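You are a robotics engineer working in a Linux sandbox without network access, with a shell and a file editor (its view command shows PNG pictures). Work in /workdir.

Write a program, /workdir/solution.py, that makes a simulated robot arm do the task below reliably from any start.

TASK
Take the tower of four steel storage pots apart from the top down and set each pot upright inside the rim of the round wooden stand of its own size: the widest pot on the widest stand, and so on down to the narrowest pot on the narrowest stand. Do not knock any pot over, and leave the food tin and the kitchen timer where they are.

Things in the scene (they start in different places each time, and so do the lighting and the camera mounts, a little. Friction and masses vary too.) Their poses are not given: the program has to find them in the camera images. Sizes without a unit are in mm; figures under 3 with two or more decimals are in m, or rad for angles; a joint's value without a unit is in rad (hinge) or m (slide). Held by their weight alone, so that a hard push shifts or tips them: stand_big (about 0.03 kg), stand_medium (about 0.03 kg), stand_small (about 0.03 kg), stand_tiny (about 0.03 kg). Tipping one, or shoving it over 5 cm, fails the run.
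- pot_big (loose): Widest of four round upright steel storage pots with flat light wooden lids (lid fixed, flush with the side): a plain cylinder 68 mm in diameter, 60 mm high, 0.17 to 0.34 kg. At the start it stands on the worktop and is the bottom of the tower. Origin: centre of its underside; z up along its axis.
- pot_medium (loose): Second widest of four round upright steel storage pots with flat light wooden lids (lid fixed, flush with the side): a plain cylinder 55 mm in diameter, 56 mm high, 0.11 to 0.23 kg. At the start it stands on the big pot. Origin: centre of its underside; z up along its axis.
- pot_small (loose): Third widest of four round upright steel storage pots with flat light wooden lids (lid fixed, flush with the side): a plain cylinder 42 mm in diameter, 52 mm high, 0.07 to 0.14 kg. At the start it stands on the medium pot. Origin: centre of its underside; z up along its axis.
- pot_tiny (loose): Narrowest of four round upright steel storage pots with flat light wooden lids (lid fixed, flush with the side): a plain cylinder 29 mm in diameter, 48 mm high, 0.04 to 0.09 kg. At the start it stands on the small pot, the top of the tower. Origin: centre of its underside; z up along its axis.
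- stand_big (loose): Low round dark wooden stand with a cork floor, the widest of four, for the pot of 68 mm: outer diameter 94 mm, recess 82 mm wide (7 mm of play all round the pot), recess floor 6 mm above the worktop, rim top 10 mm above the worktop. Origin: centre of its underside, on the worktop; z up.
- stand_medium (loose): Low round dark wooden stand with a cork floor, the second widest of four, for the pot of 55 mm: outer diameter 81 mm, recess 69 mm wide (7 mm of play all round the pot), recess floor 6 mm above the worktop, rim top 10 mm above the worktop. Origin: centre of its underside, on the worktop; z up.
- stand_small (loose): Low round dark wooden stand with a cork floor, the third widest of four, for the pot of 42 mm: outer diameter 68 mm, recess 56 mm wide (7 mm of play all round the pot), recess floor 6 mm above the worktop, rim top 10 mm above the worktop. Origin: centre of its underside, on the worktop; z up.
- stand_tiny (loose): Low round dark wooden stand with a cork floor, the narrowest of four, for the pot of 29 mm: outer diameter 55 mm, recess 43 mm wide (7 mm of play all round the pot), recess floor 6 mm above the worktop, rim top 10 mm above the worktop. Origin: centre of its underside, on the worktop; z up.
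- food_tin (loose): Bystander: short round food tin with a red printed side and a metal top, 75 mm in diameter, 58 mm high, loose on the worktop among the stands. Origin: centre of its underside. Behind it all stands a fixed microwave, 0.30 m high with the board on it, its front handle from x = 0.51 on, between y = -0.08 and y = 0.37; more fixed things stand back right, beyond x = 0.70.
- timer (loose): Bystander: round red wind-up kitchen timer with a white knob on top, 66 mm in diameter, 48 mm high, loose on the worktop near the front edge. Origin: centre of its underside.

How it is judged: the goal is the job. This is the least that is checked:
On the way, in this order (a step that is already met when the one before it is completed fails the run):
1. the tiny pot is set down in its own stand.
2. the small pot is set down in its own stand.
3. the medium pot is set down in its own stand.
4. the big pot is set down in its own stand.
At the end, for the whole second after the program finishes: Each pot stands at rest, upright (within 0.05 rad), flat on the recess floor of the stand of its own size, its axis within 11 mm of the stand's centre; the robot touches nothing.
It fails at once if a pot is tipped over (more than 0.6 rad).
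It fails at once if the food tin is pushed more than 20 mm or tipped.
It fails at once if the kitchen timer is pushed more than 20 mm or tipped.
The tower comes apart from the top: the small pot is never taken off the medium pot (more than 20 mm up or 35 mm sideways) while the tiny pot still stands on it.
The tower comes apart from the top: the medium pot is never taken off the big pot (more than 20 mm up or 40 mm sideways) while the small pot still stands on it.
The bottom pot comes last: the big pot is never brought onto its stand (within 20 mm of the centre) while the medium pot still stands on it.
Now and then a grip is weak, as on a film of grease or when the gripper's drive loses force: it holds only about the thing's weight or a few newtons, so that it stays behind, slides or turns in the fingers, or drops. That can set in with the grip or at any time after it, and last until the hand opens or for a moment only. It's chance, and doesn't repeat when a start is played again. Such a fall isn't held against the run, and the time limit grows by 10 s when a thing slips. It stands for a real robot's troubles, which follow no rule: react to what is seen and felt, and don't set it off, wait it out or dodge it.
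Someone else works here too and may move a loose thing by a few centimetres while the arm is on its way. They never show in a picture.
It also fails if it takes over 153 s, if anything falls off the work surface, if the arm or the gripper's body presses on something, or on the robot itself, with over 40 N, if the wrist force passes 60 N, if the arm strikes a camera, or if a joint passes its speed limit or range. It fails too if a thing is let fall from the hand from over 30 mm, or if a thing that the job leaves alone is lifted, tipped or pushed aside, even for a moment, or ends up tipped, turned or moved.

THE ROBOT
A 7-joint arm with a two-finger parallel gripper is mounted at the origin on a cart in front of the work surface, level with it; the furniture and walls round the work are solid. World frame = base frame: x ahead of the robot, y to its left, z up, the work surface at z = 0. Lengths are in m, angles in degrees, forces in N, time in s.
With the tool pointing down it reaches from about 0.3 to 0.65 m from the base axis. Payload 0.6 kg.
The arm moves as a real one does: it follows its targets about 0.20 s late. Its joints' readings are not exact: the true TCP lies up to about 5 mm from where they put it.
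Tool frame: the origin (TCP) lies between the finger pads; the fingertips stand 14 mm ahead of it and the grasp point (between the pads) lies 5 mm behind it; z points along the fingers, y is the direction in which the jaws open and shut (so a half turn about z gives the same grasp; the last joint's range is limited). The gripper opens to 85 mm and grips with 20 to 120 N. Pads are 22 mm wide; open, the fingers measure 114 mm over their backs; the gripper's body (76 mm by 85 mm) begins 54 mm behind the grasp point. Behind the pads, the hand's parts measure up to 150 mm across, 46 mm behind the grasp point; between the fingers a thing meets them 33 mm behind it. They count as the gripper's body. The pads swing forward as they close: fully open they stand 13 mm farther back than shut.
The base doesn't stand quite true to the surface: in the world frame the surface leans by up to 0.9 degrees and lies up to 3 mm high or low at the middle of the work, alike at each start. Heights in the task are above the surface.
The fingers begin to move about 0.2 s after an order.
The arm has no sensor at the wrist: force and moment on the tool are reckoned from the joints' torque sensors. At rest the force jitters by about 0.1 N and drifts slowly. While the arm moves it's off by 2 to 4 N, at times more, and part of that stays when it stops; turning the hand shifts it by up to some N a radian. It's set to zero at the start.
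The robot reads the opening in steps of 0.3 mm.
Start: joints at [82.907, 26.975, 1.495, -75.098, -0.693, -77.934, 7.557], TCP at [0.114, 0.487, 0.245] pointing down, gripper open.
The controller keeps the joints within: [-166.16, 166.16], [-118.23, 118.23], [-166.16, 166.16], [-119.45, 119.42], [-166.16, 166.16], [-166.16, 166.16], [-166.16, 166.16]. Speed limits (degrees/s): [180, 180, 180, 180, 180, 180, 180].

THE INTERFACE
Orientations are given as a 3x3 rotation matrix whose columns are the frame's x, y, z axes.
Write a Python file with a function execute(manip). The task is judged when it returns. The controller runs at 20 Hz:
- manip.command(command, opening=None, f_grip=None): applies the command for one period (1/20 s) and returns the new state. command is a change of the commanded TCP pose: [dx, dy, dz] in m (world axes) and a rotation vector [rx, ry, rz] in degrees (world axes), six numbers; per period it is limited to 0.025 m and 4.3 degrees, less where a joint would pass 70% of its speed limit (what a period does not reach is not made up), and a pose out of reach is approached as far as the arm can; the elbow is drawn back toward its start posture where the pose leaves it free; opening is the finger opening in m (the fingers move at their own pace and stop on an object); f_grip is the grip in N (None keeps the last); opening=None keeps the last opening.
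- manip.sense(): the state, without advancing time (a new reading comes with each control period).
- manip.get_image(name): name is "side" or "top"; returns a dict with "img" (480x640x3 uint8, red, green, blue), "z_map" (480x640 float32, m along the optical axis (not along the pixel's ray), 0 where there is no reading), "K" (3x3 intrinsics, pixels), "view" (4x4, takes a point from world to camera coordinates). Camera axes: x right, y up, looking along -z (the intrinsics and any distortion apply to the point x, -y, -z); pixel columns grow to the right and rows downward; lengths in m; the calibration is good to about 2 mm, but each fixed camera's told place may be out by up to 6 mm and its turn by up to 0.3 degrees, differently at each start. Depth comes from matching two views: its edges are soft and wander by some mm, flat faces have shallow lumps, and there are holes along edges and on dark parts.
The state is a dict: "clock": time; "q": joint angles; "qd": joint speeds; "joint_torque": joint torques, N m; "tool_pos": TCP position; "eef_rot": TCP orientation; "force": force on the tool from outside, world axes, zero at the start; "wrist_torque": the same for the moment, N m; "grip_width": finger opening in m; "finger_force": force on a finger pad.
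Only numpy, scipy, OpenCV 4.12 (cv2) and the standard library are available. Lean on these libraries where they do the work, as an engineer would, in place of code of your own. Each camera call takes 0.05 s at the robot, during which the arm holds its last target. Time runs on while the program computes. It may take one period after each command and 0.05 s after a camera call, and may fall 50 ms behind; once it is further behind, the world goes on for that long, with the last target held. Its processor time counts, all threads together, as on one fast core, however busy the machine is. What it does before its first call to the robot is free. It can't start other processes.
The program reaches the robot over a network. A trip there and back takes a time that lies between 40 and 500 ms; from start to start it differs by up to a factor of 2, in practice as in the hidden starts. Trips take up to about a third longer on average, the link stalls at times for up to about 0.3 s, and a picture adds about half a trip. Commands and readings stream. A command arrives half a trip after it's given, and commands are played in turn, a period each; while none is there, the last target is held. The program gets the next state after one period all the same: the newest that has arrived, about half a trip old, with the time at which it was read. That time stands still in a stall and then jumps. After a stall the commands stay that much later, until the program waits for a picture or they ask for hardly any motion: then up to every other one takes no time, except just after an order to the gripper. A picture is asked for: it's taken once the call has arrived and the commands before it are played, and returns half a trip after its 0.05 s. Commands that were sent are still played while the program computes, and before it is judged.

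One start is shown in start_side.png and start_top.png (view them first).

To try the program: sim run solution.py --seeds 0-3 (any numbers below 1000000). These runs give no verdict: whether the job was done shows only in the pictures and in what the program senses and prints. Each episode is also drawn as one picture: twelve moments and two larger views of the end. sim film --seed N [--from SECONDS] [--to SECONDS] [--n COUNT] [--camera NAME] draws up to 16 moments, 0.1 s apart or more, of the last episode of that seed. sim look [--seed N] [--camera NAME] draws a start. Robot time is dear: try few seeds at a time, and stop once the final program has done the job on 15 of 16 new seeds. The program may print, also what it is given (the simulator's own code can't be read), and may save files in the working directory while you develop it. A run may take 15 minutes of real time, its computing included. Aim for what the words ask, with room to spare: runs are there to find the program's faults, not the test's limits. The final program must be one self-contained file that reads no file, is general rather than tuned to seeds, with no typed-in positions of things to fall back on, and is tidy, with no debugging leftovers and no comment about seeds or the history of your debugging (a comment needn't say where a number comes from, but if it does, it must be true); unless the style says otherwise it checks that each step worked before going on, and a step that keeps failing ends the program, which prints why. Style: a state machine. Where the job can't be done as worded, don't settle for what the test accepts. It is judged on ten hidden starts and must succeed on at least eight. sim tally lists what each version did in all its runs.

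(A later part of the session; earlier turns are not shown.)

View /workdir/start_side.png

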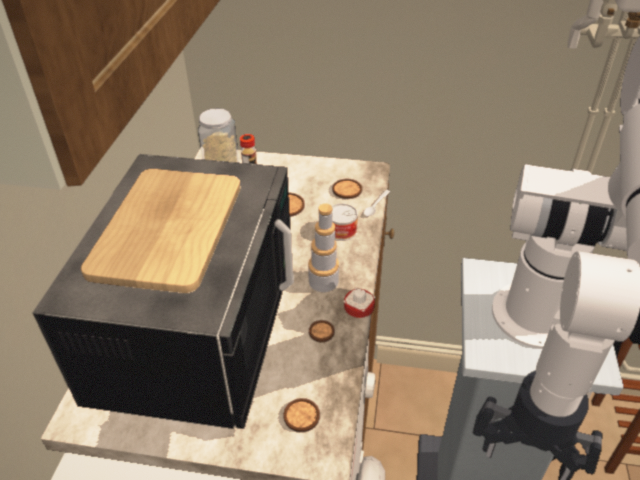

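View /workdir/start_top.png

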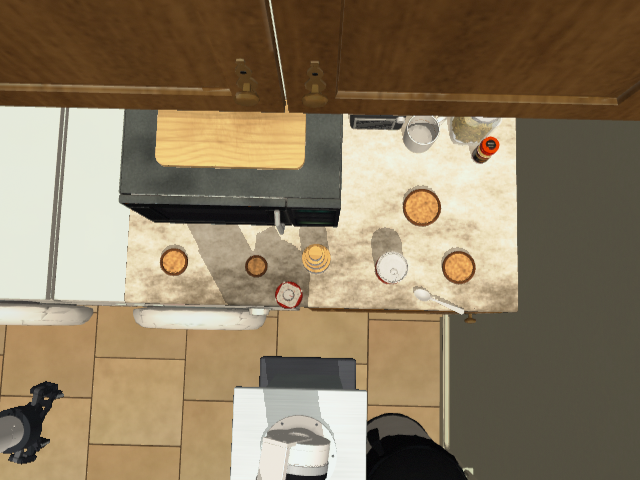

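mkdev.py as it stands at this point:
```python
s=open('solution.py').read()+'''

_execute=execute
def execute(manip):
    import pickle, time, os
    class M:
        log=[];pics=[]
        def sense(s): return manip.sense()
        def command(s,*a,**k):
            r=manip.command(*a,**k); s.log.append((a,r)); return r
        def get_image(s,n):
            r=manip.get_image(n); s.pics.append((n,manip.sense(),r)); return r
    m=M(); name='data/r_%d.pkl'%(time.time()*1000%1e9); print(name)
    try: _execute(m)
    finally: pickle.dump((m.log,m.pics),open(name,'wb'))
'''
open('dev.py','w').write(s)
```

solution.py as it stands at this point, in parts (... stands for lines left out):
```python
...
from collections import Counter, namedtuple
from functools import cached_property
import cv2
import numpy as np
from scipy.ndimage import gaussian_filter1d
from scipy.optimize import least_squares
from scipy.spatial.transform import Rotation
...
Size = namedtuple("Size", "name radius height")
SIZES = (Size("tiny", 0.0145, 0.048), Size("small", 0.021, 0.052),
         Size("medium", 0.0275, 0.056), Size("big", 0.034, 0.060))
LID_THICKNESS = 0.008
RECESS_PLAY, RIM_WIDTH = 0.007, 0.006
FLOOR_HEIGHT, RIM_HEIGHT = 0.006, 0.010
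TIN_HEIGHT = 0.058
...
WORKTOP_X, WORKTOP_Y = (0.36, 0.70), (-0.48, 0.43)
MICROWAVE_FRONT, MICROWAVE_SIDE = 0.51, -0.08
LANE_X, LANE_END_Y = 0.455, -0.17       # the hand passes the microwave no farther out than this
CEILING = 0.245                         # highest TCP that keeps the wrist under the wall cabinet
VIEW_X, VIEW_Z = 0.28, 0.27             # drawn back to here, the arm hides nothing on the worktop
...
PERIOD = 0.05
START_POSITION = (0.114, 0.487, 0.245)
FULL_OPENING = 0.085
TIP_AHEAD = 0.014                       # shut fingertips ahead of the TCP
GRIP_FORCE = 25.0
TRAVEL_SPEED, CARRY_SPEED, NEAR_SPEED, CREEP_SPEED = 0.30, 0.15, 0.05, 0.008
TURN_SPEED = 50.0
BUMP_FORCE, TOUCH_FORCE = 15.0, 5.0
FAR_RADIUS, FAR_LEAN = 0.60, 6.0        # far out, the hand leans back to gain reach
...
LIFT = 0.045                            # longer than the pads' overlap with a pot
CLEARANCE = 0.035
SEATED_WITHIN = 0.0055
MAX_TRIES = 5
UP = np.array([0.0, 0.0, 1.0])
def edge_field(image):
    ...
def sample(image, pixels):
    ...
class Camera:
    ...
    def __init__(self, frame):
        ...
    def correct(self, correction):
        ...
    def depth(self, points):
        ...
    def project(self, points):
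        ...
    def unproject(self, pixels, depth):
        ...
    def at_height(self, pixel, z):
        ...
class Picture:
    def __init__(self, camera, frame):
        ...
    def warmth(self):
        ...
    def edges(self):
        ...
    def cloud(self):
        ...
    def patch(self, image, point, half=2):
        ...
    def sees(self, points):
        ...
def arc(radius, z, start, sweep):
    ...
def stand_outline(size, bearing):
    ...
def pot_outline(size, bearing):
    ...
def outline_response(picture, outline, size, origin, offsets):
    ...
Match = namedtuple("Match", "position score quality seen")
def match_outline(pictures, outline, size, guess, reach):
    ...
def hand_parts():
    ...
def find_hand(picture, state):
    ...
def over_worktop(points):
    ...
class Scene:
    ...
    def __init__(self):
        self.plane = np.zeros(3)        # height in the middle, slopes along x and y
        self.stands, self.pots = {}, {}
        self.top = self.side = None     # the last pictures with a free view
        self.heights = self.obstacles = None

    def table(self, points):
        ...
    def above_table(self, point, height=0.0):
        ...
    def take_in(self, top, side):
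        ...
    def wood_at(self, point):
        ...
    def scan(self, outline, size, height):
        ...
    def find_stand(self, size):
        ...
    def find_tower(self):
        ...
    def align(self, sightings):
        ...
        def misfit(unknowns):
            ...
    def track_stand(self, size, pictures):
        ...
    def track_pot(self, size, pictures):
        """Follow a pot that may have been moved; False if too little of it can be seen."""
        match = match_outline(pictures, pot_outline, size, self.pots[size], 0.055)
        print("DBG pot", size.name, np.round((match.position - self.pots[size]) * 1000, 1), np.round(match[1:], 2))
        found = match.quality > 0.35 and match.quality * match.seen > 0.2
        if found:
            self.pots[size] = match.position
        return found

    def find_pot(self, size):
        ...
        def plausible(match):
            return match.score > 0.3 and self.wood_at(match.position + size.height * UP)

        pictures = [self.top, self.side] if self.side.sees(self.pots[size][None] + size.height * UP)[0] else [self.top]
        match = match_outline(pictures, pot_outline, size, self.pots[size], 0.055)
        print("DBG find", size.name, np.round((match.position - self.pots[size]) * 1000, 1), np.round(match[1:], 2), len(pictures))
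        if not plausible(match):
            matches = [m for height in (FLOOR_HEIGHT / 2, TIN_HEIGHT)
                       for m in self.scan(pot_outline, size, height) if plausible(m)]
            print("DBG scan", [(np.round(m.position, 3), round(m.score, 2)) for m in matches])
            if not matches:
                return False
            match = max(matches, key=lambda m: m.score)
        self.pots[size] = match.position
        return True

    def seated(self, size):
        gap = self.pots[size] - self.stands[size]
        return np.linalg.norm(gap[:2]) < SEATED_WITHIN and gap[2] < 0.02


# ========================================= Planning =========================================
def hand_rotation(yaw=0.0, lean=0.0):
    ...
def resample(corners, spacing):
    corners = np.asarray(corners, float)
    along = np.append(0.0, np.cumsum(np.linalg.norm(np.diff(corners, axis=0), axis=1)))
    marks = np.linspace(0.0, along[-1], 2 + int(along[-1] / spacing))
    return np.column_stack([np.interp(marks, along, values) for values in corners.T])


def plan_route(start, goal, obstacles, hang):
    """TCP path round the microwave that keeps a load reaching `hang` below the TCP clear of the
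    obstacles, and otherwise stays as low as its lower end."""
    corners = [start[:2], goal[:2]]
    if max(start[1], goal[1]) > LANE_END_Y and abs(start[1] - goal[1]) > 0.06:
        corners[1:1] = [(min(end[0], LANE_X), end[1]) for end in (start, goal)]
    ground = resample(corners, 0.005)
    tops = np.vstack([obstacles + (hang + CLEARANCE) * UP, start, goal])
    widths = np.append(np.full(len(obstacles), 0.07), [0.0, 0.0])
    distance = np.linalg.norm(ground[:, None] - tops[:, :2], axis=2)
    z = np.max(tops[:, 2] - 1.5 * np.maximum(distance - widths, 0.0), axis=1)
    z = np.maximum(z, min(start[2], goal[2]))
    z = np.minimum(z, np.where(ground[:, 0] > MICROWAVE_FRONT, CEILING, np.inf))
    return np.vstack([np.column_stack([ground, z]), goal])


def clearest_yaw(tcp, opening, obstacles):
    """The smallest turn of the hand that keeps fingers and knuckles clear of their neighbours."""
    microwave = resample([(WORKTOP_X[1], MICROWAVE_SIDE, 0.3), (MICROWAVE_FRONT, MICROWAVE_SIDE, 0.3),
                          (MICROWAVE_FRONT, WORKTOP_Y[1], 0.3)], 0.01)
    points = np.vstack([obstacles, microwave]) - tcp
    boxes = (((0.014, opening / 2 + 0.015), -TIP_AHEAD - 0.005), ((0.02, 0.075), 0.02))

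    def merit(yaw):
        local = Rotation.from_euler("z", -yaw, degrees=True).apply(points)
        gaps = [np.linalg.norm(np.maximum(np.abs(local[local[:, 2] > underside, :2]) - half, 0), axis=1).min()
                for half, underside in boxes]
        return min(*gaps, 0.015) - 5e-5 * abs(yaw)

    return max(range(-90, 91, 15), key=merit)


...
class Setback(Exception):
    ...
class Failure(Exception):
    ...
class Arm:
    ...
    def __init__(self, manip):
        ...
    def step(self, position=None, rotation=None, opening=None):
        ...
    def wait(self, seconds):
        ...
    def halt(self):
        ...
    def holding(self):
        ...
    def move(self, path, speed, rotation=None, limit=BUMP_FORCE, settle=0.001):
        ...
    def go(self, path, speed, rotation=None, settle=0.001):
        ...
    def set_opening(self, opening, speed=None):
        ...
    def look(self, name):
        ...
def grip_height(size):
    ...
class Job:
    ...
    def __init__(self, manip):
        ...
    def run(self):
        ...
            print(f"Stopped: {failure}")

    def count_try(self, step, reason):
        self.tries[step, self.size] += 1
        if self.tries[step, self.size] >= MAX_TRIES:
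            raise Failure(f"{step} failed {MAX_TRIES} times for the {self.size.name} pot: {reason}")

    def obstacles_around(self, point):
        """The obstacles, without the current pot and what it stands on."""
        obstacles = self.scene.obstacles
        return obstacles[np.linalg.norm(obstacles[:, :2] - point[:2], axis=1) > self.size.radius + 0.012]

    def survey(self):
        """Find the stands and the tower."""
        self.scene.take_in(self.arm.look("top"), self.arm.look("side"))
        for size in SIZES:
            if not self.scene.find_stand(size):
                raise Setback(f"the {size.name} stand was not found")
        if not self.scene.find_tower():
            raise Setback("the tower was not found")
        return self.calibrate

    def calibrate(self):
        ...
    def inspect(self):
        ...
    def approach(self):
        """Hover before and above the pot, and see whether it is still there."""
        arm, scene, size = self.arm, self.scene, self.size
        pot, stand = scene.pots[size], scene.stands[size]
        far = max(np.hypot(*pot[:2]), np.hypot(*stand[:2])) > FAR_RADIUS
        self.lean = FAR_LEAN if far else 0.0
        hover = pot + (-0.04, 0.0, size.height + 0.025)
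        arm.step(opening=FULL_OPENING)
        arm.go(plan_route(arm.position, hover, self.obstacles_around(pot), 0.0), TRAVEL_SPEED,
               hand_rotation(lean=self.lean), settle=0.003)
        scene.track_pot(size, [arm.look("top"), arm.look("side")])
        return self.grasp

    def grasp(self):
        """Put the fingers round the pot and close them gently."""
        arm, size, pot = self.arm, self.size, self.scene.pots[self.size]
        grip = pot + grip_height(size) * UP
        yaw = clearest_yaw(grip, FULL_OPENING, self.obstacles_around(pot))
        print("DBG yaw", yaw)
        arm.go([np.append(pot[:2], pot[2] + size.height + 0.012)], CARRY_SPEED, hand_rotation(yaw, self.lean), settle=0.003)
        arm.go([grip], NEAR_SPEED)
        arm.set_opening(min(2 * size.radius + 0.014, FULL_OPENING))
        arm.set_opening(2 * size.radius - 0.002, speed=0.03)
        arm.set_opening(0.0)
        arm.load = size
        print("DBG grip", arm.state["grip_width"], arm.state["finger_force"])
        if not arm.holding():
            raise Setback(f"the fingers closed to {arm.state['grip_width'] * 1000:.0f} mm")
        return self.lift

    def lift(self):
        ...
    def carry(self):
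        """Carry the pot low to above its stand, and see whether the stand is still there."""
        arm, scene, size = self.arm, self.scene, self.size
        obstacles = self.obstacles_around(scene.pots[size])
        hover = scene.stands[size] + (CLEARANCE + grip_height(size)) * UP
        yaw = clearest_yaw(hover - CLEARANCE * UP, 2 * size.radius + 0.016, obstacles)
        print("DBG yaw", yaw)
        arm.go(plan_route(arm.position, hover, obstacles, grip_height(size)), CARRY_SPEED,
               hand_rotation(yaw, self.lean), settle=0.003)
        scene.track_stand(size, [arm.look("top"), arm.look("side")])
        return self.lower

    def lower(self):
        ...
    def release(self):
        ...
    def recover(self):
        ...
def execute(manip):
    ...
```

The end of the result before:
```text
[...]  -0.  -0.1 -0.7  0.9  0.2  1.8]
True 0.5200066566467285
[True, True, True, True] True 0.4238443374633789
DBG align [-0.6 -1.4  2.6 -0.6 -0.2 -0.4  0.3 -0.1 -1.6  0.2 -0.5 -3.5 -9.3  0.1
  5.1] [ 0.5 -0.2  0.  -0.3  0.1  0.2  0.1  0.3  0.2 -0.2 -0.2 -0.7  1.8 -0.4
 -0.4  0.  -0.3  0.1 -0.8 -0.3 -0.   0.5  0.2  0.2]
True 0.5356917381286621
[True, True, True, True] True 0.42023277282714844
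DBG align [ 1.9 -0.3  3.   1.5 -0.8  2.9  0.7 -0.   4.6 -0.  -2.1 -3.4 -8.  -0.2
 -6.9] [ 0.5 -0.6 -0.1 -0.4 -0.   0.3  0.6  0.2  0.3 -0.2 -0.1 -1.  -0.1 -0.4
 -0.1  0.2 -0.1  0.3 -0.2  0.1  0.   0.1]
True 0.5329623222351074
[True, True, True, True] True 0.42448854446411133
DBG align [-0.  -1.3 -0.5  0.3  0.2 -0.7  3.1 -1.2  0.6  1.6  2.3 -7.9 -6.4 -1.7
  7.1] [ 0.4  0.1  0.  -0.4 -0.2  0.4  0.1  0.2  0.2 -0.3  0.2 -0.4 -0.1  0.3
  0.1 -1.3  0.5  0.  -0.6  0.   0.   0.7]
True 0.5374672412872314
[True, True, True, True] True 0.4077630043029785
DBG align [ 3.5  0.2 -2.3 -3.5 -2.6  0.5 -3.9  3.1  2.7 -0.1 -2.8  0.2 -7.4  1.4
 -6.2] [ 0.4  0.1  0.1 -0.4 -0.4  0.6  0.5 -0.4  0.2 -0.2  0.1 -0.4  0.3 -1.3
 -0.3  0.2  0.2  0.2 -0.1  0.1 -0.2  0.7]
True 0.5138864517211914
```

```bash
cd /workdir; sim run dev.py --seeds 2-3
```

```text
seed 2: ran (34.29 s, 1.93 s of it while the program computed)
  peaks (forces smoothed over 0.04 s; joint_speed as a share of its limit): {'wrist_N': 25.18, 'joint_speed': 0.26}
  printed:
    data/r_222887045.pkl
    DBG 0.0 survey [0.114 0.487 0.245]
    DBG 0.3 calibrate [0.114 0.487 0.245]
    DBG align [ 1.1  0.1 -2.3 -1.9 -2.  -5.5 -3.6  4.   0.6 -2.5  0.1  0.2 -8.9  0.1
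     -6.9] [ 0.6  0.2 -0.1  0.4  0.1 -0.2 -0.2 -0.1 -0.6 -0.2 -0.1 -0.3  1.3  0.3
     -0.2 -0.2]
    DBG 8.9 inspect [ 0.42 -0.27  0.28]
    DBG stand tiny [0. 0. 0.] [0.74 0.74 1.  ]
    DBG find tiny [-0.5 -0.2  0. ] [0.38 0.38 1.94] 2
    DBG gap tiny [-15.3 341.  165.7]
    DBG 10.6 approach [ 0.28 -0.27  0.27]
    DBG pot tiny [-0.7 -2.5  0. ] [0.31 0.54 0.95]
    DBG 12.9 grasp [ 0.403 -0.03   0.232]
    DBG yaw 0
    DBG grip 0.028391 25.080358892446384
    DBG 17.2 lift [ 0.442 -0.033  0.185]
    DBG 18.8 carry [ 0.442 -0.033  0.23 ]
    DBG yaw -15
    19.9 s, carry: the hand bumped into something
    DBG 19.9 recover [ 0.446 -0.072  0.182]
    DBG 21.8 inspect [ 0.446 -0.072  0.232]
    DBG stand tiny [0.3 0.  0. ] [0.74 0.74 1.  ]
    DBG find tiny [-5.7 50.8  0. ] [0.14 0.14 2.  ] 2
    DBG scan []
    23.6 s, inspect: the tiny pot was not found upright
    DBG 23.6 recover [ 0.28  -0.072  0.27 ]
    DBG 24.8 inspect [ 0.28  -0.072  0.27 ]
    DBG stand tiny [-0.2  0.3  0. ] [0.74 0.74 1.  ]
    DBG find tiny [-5.7 52.   0. ] [0.13 0.11 1.91] 2
    DBG scan []
    25.9 s, inspect: the tiny pot was not found upright
    DBG 25.9 recover [ 0.28  -0.072  0.27 ]
    DBG 27.1 inspect [ 0.28  -0.072  0.27 ]
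    DBG stand tiny [ 0.  -0.2  0. ] [0.74 0.74 1.  ]
    DBG find tiny [-5.5 52.3  0. ] [0.13 0.11 1.94] 2
    DBG scan []
    28.1 s, inspect: the tiny pot was not found upright
    DBG 28.1 recover [ 0.28  -0.072  0.27 ]
    DBG 29.3 inspect [ 0.28  -0.072  0.27 ]
    DBG stand tiny [0.3 0.  0. ] [0.74 0.74 1.  ]
    DBG find tiny [-5.7 50.8  0. ] [0.13 0.13 1.99] 2
    DBG scan []
    30.4 s, inspect: the tiny pot was not found upright
    DBG 30.4 recover [ 0.28  -0.072  0.27 ]
    DBG 31.6 inspect [ 0.28  -0.072  0.27 ]
    DBG stand tiny [-0.2  0.3  0. ] [0.74 0.74 1.  ]
    DBG find tiny [-5.5 52.   0. ] [0.13 0.13 2.  ] 2
    DBG scan []
    32.6 s, inspect: the tiny pot was not found upright
    Stopped: inspect failed 5 times for the tiny pot: the tiny pot was not found upright
seed 3: ran (34.19 s, 1.91 s of it while the program computed)
  peaks (forces smoothed over 0.04 s; joint_speed as a share of its limit): {'wrist_N': 31.64, 'joint_speed': 0.29}; upsets: ['stand_tiny was moved 25 mm at 4.4 s']
  printed:
    data/r_222887064.pkl
    DBG 0.0 survey [0.114 0.487 0.245]
    DBG 0.2 calibrate [0.114 0.487 0.245]
    DBG align [-0.5 -1.7  1.1 -0.1  1.1 -4.9  3.9 -0.9 -0.9  0.1 -2.6 -5.1 -8.7 -0.7
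      1.2] [ 0.4  0.   0.  -0.2 -0.1  0.8 -0.2 -0.2  1.4 -1.2 -0.6  0.3 -0.1 -0.3
      0.  -0.8 -0.3  0.9 -0.2  0.5]
    DBG 8.6 inspect [ 0.42 -0.27  0.28]
    DBG stand tiny [-13.   21.3   0. ] [0.71 0.71 1.  ]
    DBG find tiny [0.  0.3 0. ] [0.57 0.57 2.  ] 2
    DBG gap tiny [  3.  141.9 168.2]
    DBG 10.2 approach [ 0.28 -0.27  0.27]
    DBG pot tiny [-0.5  0.8  0. ] [0.51 0.57 1.63]
    DBG 13.4 grasp [0.39  0.289 0.233]
    DBG yaw 0
    DBG grip 0.028072 25.161927761710103
    DBG 17.8 lift [0.43  0.289 0.186]
    DBG 19.3 carry [0.43  0.289 0.231]
    DBG yaw 0
    20.4 s, carry: the hand bumped into something
    DBG 20.4 recover [0.431 0.255 0.185]
    DBG 22.3 inspect [0.431 0.255 0.235]
    DBG stand tiny [-0.2 -0.5  0. ] [0.71 0.71 1.  ]
    DBG find tiny [-39.3  22.    0. ] [0.18 0.18 2.  ] 2
    DBG scan []
    23.9 s, inspect: the tiny pot was not found upright
    DBG 23.9 recover [0.28  0.255 0.27 ]
    DBG 25.1 inspect [0.28  0.255 0.27 ]
    DBG stand tiny [0. 0. 0.] [0.71 0.71 1.  ]
    DBG find tiny [-39.3  22.    0. ] [0.18 0.18 2.  ] 2
    DBG scan []
    26.1 s, inspect: the tiny pot was not found upright
    DBG 26.1 recover [0.28  0.255 0.27 ]
    DBG 27.3 inspect [0.28  0.255 0.27 ]
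    DBG stand tiny [0. 0. 0.] [0.71 0.71 1.  ]
    DBG find tiny [-39.5  22.3   0. ] [0.19 0.19 2.  ] 2
    DBG scan []
    28.2 s, inspect: the tiny pot was not found upright
    DBG 28.2 recover [0.28  0.255 0.27 ]
    DBG 29.4 inspect [0.28  0.255 0.27 ]
    DBG stand tiny [0. 0. 0.] [0.71 0.71 1.  ]
    DBG find tiny [-39.3  22.    0. ] [0.18 0.18 2.  ] 2
    DBG scan []
    30.4 s, inspect: the tiny pot was not found upright
    DBG 30.4 recover [0.28  0.255 0.27 ]
    DBG 31.6 inspect [0.28  0.255 0.27 ]
    DBG stand tiny [0. 0. 0.] [0.71 0.71 1.  ]
    DBG find tiny [-39.3  22.3   0. ] [0.17 0.17 2.  ] 2
    DBG scan []
    32.6 s, inspect: the tiny pot was not found upright
    Stopped: inspect failed 5 times for the tiny pot: the tiny pot was not found upright
seed 2 drawn, picture: /workdir/pics/film_13_2.png
seed 3 drawn, picture: /workdir/pics/film_13_3.png
2 run
```

```bash
cd /workdir; python3 - <<'E'
s=open('solution.py').read()
a=s.index("def plan_route");b=s.index("def clearest_yaw")
s=s[:a]+'''def plan_route(start, goal, obstacles, hang, low=False):
    """TCP path round the microwave that keeps whatever reaches `hang` below the TCP clear of the
    obstacles. Between them it runs straight or, if low, at the height of its lower end."""
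    corners = [start[:2], goal[:2]]
    if max(start[1], goal[1]) > LANE_END_Y and abs(start[1] - goal[1]) > 0.06:
        corners[1:1] = [(min(end[0], LANE_X), end[1]) for end in (start, goal)]
    ground = resample(corners, 0.005)
    tops = np.vstack([obstacles + (hang + CLEARANCE) * UP, start, goal])
    widths = np.append(np.full(len(obstacles), 0.06), [0.0, 0.0])
    distance = np.linalg.norm(ground[:, None] - tops[:, :2], axis=2)
    z = np.max(tops[:, 2] - 1.5 * np.maximum(distance - widths, 0.0), axis=1)
    z = np.maximum(z, min(start[2], goal[2]) if low else np.linspace(start[2], goal[2], len(z)))
    z = np.minimum(z, np.where(ground[:, 0] > MICROWAVE_FRONT, CEILING, np.inf))
    return np.vstack([np.column_stack([ground, z]), goal])


'''+s[b:]
a=s.index("    def obstacles_around");b=s.index("    def survey")
s=s[:a]+s[b:]
s=s.replace('''    def seated(self, size):''','''    def obstacles_without(self, size):
        """The obstacles that are left when a pot is taken away, with what it stood on."""
        pot, obstacles = self.pots[size], self.obstacles.copy()
        own = np.linalg.norm(obstacles[:, :2] - self.mapped_pots[size][:2], axis=1) < size.radius + 0.015
        obstacles[own, 2] = np.minimum(obstacles[own, 2], pot[2])
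        return obstacles

    def seated(self, size):''').replace("        self.pots[size] = match.position\n        return True","        self.pots[size] = self.mapped_pots[size] = match.position\n        return True")
s=s.replace("        self.heights = self.obstacles = None\n","        self.heights = self.obstacles = self.worktop_warmth = None\n        self.mapped_pots = {}           # where the pots were in those pictures\n")
s=s.replace("plan_route(arm.position, hover, self.obstacles_around(pot), 0.0)","plan_route(arm.position, hover, scene.obstacles, -0.008)")
s=s.replace("clearest_yaw(grip, FULL_OPENING, self.obstacles_around(pot))","clearest_yaw(grip, FULL_OPENING, self.scene.obstacles_without(size))")
s=s.replace("self.obstacles_around(scene.pots[size])","scene.obstacles_without(size)").replace("obstacles, grip_height(size)), CARRY","obstacles, grip_height(size), low=True), CARRY")
open('solution.py','w').write(s)
E
python3 mkdev.py; sim run dev.py --seeds 2-3
```

```text
seed 2: stopped at 86.41 s: the program stopped with an error, or used up its computing time (86.41 s, 0.84 s of it while the program computed)
  peaks (forces smoothed over 0.04 s; joint_speed as a share of its limit): {'wrist_N': 10.37, 'joint_speed': 0.27}; upsets: ['stand_tiny was moved 19 mm at 21.2 s']
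  printed:
    Traceback (most recent call last):
      File "/workdir/dev.py", line 715, in execute
        finally: pickle.dump((m.log,m.pics),open(name,'wb'))
                 ~~~~~~~~~~~^^^^^^^^^^^^^^^^^^^^^^^^^^^^^^^^
    OSError: [Errno 27] File too large
    data/r_222960827.pkl
    DBG 0.0 survey [0.114 0.487 0.245]
    DBG 0.3 calibrate [0.114 0.487 0.245]
    DBG align [ 1.1  0.2 -2.4 -1.9 -2.  -5.7 -3.7  4.   0.6 -2.6  0.2  0.2 -8.8  0.1
     -7.1] [ 0.6  0.2 -0.1  0.4  0.1 -0.2 -0.2 -0.1 -0.6 -0.2 -0.1 -0.3  1.3  0.3
     -0.2 -0.2]
    DBG 8.9 inspect [ 0.42 -0.27  0.28]
    DBG stand tiny [0. 0. 0.] [0.74 0.74 1.  ]
    DBG find tiny [-0.5 -0.2  0. ] [0.38 0.38 1.78] 2
    DBG gap tiny [-15.3 341.  165.6]
    DBG 10.6 approach [ 0.28 -0.27  0.27]
    DBG pot tiny [-0.7 -2.5  0. ] [0.32 0.62 0.78]
    DBG 12.8 grasp [ 0.403 -0.03   0.232]
    DBG yaw 0
    DBG grip 0.028391 25.07446267758496
    DBG 17.1 lift [ 0.442 -0.033  0.185]
    DBG 18.7 carry [ 0.442 -0.033  0.23 ]
    DBG yaw 0
    DBG stand tiny [ 16.  -10.2   0. ] [0.2  0.48 0.82]
    DBG 23.2 lower [ 0.458 -0.371  0.055]
    DBG touch [ 0.3 -0.7  2.3]
    DBG 27.1 release [ 0.474 -0.382  0.028]
    DBG 29.0 inspect [ 0.474 -0.382  0.088]
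    DBG stand tiny [ 1.3 -5.5  0. ] [0.7 0.7 1. ]
    DBG find tiny [ 1.  -4.2  0. ] [0.58 0.58 2.  ] 2
    DBG gap tiny [0.  0.7 6. ]
    DBG stand small [0. 0. 0.] [0.75 0.75 1.  ]
    DBG find small [-11.2   0.    0. ] [0.39 0.41 1.85] 2
    DBG gap small [   7.2 -321.7  118.3]
    DBG 31.2 approach [ 0.28 -0.3   0.27]
    DBG pot small [-0.5 -2.   0. ] [0.3  0.6  1.07]
    DBG 33.6 grasp [ 0.402 -0.031  0.184]
    DBG yaw 0
    DBG grip 0.04147 26.4104649239016
    DBG 37.9 lift [ 0.442 -0.033  0.133]
    DBG 39.4 carry [ 0.442 -0.033  0.178]
    DBG yaw 0
    DBG stand small [0.5 0.3 0. ] [0.28 0.54 1.2 ]
    DBG 43.1 lower [0.435 0.291 0.05 ]
    DBG touch [0.3 0.  0.7]
    DBG 46.5 release [0.436 0.291 0.022]
    DBG 48.4 inspect [0.436 0.291 0.082]
    DBG stand tiny [0. 0. 0.] [0.7 0.7 1. ]
    DBG find tiny [0. 0. 0.] [0.59 0.59 2.  ] 2
    DBG gap tiny [0.  0.7 6. ]
    DBG stand small [0.3 0.5 0. ] [0.7 0.7 1. ]
    DBG find small [ 0.3 -1.2  0. ] [0.56 0.56 2.  ] 2
    DBG gap small [ 0.2 -1.8  6. ]
    DBG stand medium [0. 0. 0.] [0.77 0.77 1.  ]
    DBG find medium [-0.2 -1.5  0. ] [0.34 0.34 2.  ] 2
    DBG gap medium [  4.2 170.6  58.8]
    DBG 50.2 approach [0.28  0.291 0.27 ]
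    DBG pot medium [-0.2 -1.2  0. ] [0.22 0.48 0.92]
    DBG 52.9 grasp [ 0.404 -0.033  0.132]
    DBG yaw 0
    DBG grip 0.054549 26.984965919691604
    DBG 57.2 lift [ 0.444 -0.034  0.079]
    DBG 58.7 carry [ 0.444 -0.034  0.124]
    DBG yaw 0
    DBG stand medium [-0.7  1.3  0. ] [0.18 0.45 0.84]
    DBG 61.1 lower [ 0.44  -0.204  0.056]
    DBG touch [ 0.2 -0.4  0.7]
    DBG 64.6 release [ 0.44  -0.203  0.027]
    DBG 66.5 inspect [ 0.44  -0.203  0.087]
    DBG stand tiny [0. 0. 0.] [0.7 0.7 1. ]
    DBG find tiny [0. 0. 0.] [0.58 0.58 2.  ] 2
    DBG gap tiny [0.  0.7 6. ]
    DBG stand small [-0.2  0.   0. ] [0.7  0.72 0.96]
    DBG find small [0. 0. 0.] [0.55 0.55 2.  ] 2
    DBG gap small [ 0.4 -1.8  6. ]
    DBG stand medium [ 1.  -1.2  0. ] [0.76 0.76 1.  ]
    DBG find medium [ 0.  -0.5  0. ] [0.52 0.52 2.  ] 2
    DBG gap medium [-0.9  0.5  6. ]
    DBG stand big [0. 0. 0.] [0.78 0.78 1.  ]
    DBG find big [ 0.3 -0.7  0. ] [0.49 0.49 2.  ] 2
    DBG gap big [  -8.8 -173.9    1.2]
    DBG 68.3 approach [ 0.28  -0.203  0.27 ]
    DBG pot big [-0.2 -1.5  0. ] [0.27 0.64 0.9 ]
    DBG 70.8 grasp [ 0.405 -0.034  0.076]
    DBG yaw 0
    DBG grip 0.06699 30.745228410764867
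    DBG 75.0 lift [ 0.445 -0.036  0.023]
    DBG 76.6 carry [ 0.445 -0.036  0.068]
    DBG yaw 0
    DBG stand big [0.3 0.3 0. ] [0.34 0.6  1.22]
    DBG 79.0 lower [0.454 0.14  0.057]
    DBG touch [ 0.5 -0.2  0.7]
    DBG 82.6 release [0.455 0.14  0.029]
    DBG 84.5 inspect [0.455 0.14  0.089]
    DBG stand tiny [0. 0. 0.] [0.7 0.7 1. ]
    DBG find tiny [0.3 0.  0. ] [0.58 0.58 2.  ] 2
    DBG gap tiny [0.3 0.7 6. ]
    DBG stand small [0.3 0.  0. ] [0.7 0.7 1. ]
    DBG find small [0. 0. 0.] [0.56 0.56 2.  ] 2
    DBG gap small [ 0.2 -1.8  6. ]
    DBG stand medium [0. 0. 0.] [0.76 0.76 1.  ]
    DBG find medium [0. 0. 0.] [0.52 0.52 2.  ] 2
    DBG gap medium [-0.9  0.5  6. ]
    DBG stand big [0.3 0.3 0. ] [0.76 0.76 1.  ]
    DBG find big [ 1.3 -0.7  0. ] [0.5 0.5 2. ] 2
    DBG gap big [ 1.3 -1.2  6. ]
    Done: each pot stands in its own stand.
seed 3: stopped at 88.46 s: the program stopped with an error, or used up its computing time (88.46 s, 0.83 s of it while the program computed)
  peaks (forces smoothed over 0.04 s; joint_speed as a share of its limit): {'wrist_N': 12.31, 'joint_speed': 0.29}; upsets: ['stand_tiny was moved 25 mm at 4.4 s']
  printed:
    Traceback (most recent call last):
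      File "/workdir/dev.py", line 715, in execute
        finally: pickle.dump((m.log,m.pics),open(name,'wb'))
                 ~~~~~~~~~~~^^^^^^^^^^^^^^^^^^^^^^^^^^^^^^^^
    OSError: [Errno 27] File too large
    data/r_222960822.pkl
    DBG 0.0 survey [0.114 0.487 0.245]
    DBG 0.2 calibrate [0.114 0.487 0.245]
    DBG align [-0.6 -1.7  1.1 -0.2  1.2 -4.6  4.  -0.8 -1.   0.2 -2.8 -5.1 -8.5 -0.7
      1.5] [ 0.4  0.1  0.  -0.2 -0.1  0.8 -0.2 -0.2  1.4 -1.2 -0.6  0.3 -0.1 -0.3
      0.  -0.8 -0.3  0.9 -0.2  0.5]
    DBG 8.6 inspect [ 0.42 -0.27  0.28]
    DBG stand tiny [-13.   21.3   0. ] [0.71 0.71 1.  ]
    DBG find tiny [0. 0. 0.] [0.56 0.62 1.7 ] 2
    DBG gap tiny [  3.  141.6 168.2]
    DBG 10.2 approach [ 0.28 -0.27  0.27]
    DBG pot tiny [-0.2  0.8  0. ] [0.51 0.61 1.53]
    DBG 13.4 grasp [0.39  0.288 0.233]
    DBG yaw 0
    DBG grip 0.028072 25.121434875113664
    DBG 17.7 lift [0.43  0.289 0.186]
    DBG 19.3 carry [0.43  0.289 0.231]
    DBG yaw 0
    DBG stand tiny [21. 17.  0.] [0.23 0.25 0.17]
    DBG 22.0 lower [0.427 0.147 0.053]
    DBG touch [ 0.  -0.1  0.9]
    DBG 25.4 release [0.427 0.147 0.025]
    DBG 27.3 inspect [0.427 0.147 0.085]
    DBG stand tiny [ 0.3 -0.2  0. ] [0.7 0.7 1. ]
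    DBG find tiny [-0.7 -1.2  0. ] [0.38 0.4  1.89] 2
    DBG gap tiny [-1.  -1.1  6. ]
    DBG stand small [0. 0. 0.] [0.72 0.72 1.  ]
    DBG find small [-0.2 -0.5  0. ] [0.57 0.57 1.95] 2
    DBG gap small [-10.2 494.9 116.8]
    DBG 29.1 approach [0.28  0.147 0.27 ]
    DBG pot small [-0.7  0.3  0. ] [0.46 0.59 1.56]
    DBG 31.1 grasp [0.389 0.287 0.185]
    DBG yaw 0
    DBG grip 0.04147 25.53143488825299
    DBG 35.4 lift [0.428 0.287 0.134]
    DBG 36.9 carry [0.428 0.287 0.179]
    DBG yaw 0
    DBG stand small [-1.   1.3  0. ] [0.13 0.31 0.72]
    DBG 41.5 lower [ 0.439 -0.208  0.052]
    DBG touch [ 0.1 -0.1  4.4]
    DBG 44.4 release [ 0.439 -0.208  0.028]
    DBG 46.2 inspect [ 0.439 -0.208  0.088]
    DBG stand tiny [-0.2  0.   0. ] [0.69 0.69 1.  ]
    DBG find tiny [0. 0. 0.] [0.43 0.43 2.  ] 2
    DBG gap tiny [-0.7 -1.1  6. ]
    DBG stand small [ 0.5 -0.5  0. ] [0.73 0.73 1.  ]
    DBG find small [ 1.5 -2.5  0. ] [0.48 0.48 2.  ] 2
    DBG gap small [ 1.  -2.2  6. ]
    DBG stand medium [0. 0. 0.] [0.73 0.73 1.  ]
    DBG find medium [-0.5  0.   0. ] [0.58 0.58 1.97] 2
    DBG gap medium [-30.1 346.8  60.5]
    DBG 48.0 approach [ 0.28  -0.208  0.27 ]
    DBG pot medium [-0.5  0.3  0. ] [0.43 0.62 1.39]
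    DBG 51.1 grasp [0.387 0.288 0.133]
    DBG yaw 0
    DBG grip 0.054549 27.17923031828832
    DBG 55.3 lift [0.426 0.288 0.08 ]
    DBG 56.8 carry [0.426 0.288 0.125]
    DBG yaw 0
    DBG stand medium [ 0.  -0.2  0. ] [0.26 0.52 0.96]
    DBG 60.2 lower [ 0.457 -0.059  0.054]
    DBG touch [ 0.  -0.2  3.4]
    DBG 63.3 release [ 0.457 -0.059  0.029]
    DBG 65.1 inspect [ 0.457 -0.059  0.089]
    DBG stand tiny [0. 0. 0.] [0.69 0.69 1.  ]
    DBG find tiny [0. 0. 0.] [0.43 0.43 2.  ] 2
    DBG gap tiny [-0.7 -1.1  6. ]
    DBG stand small [0. 0. 0.] [0.73 0.73 1.  ]
    DBG find small [0. 0. 0.] [0.48 0.48 2.  ] 2
    DBG gap small [ 1.  -2.2  6. ]
    DBG stand medium [-0.2  0.3  0. ] [0.74 0.74 1.  ]
    DBG find medium [ 0.5 -2.   0. ] [0.36 0.36 2.  ] 2
    DBG gap medium [ 0.7 -2.4  6. ]
    DBG stand big [0. 0. 0.] [0.74 0.74 1.  ]
    DBG find big [0.3 0.5 0. ] [0.56 0.56 2.  ] 2
    DBG gap big [-166.6  554.1    1. ]
    DBG 67.0 approach [ 0.28  -0.059  0.27 ]
    DBG pot big [0.5 0.  0. ] [0.46 0.58 1.52]
    DBG 69.7 grasp [0.389 0.288 0.077]
    DBG yaw 0
    DBG grip 0.067309 29.35083821474109
    DBG 73.8 lift [0.43  0.288 0.024]
    DBG 75.3 carry [0.43  0.288 0.069]
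    DBG yaw 0
    DBG stand big [-16.8  34.    0. ] [0.1  0.06 0.49]
    DBG 81.3 lower [ 0.596 -0.266  0.058]
    DBG touch [ 0.5 -0.5  6.5]
    DBG 84.2 release [ 0.597 -0.266  0.035]
    DBG 86.2 inspect [ 0.597 -0.266  0.095]
    DBG stand tiny [0. 0. 0.] [0.69 0.69 1.  ]
    DBG find tiny [0. 0. 0.] [0.43 0.43 2.  ] 2
    DBG gap tiny [-0.7 -1.1  6. ]
    DBG stand small [-0.2 -0.2  0. ] [0.71 0.71 1.  ]
    DBG find small [0.  0.3 0. ] [0.48 0.48 2.  ] 2
    DBG gap small [ 1.3 -1.7  6. ]
    DBG stand medium [0. 0. 0.] [0.74 0.74 1.  ]
    DBG find medium [0. 0. 0.] [0.36 0.36 2.  ] 2
    DBG gap medium [ 0.7 -2.4  6. ]
    DBG stand big [ 1.  -0.7  0. ] [0.66 0.7  0.95]
    DBG find big [ 2.  -1.2  0. ] [0.61 0.61 1.  ] 1
    DBG gap big [ 1.5 -0.9  6. ]
    Done: each pot stands in its own stand.
seed 2 drawn, picture: /workdir/pics/film_15_2.png
seed 3 drawn, picture: /workdir/pics/film_15_3.png
2 run
```

View /workdir/pics/film_15_3.png

```bash
cd /workdir; ls -la data; df -h .
```

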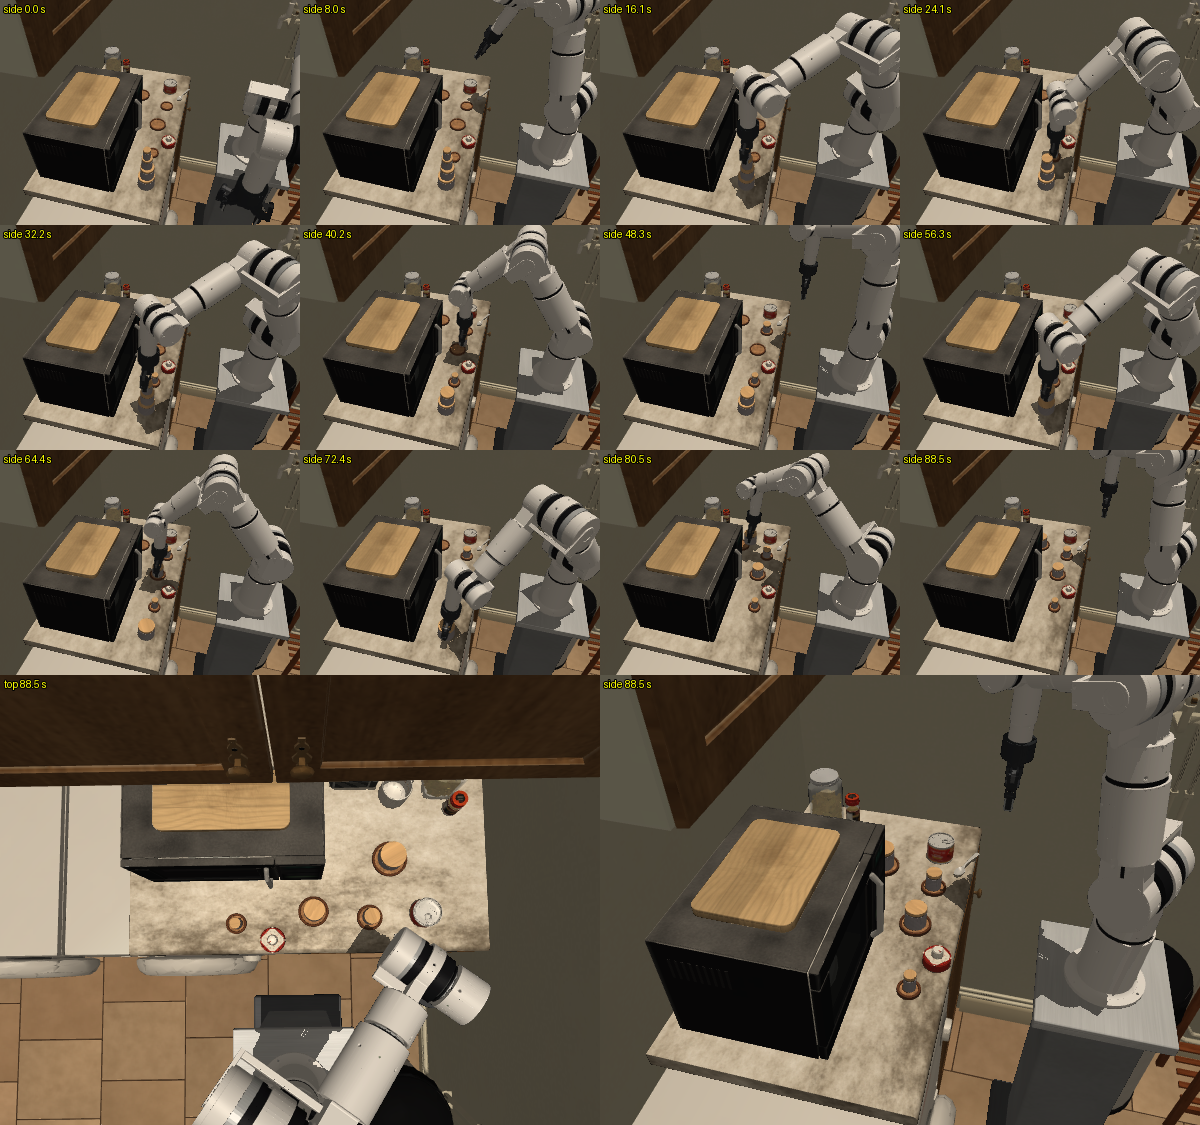

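```text
total 464180
drwxr-xr-x 2 agent agent     4096 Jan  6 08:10 .
drwxr-xr-x 4 agent agent     4096 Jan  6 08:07 ..
-rw-r--r-- 1 agent agent 25812995 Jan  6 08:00 c_17992224062315.pkl
-rw-r--r-- 1 agent agent 25812995 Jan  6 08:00 c_17992224070932.pkl
-rw-r--r-- 1 agent agent 25812995 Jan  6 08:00 c_17992224075439.pkl
-rw-r--r-- 1 agent agent 25812995 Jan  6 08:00 c_17992224088693.pkl
-rw-r--r-- 1 agent agent 25812995 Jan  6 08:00 c_17992224265739.pkl
-rw-r--r-- 1 agent agent 25812995 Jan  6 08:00 c_17992224269686.pkl
-rw-r--r-- 1 agent agent 60647160 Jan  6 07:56 e1.pkl
-rw-r--r-- 1 agent agent  8603973 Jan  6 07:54 g_1799222067717.pkl
-rw-r--r-- 1 agent agent  8603973 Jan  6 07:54 g_1799222067872.pkl
-rw-r--r-- 1 agent agent  8603973 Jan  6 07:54 g_1799222067987.pkl
-rw-r--r-- 1 agent agent  8603973 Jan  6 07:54 g_1799222068409.pkl
-rw-r--r-- 1 agent agent 45552927 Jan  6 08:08 r_222887045.pkl
-rw-r--r-- 1 agent agent 45560952 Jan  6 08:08 r_222887064.pkl
-rw-r--r-- 1 agent agent 67108864 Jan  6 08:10 r_222960822.pkl
-rw-r--r-- 1 agent agent 67108864 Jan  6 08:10 r_222960827.pkl
Filesystem      Size  Used Avail Use% Mounted on
/dev/vda        252G  2.7G   79G   4% /
```

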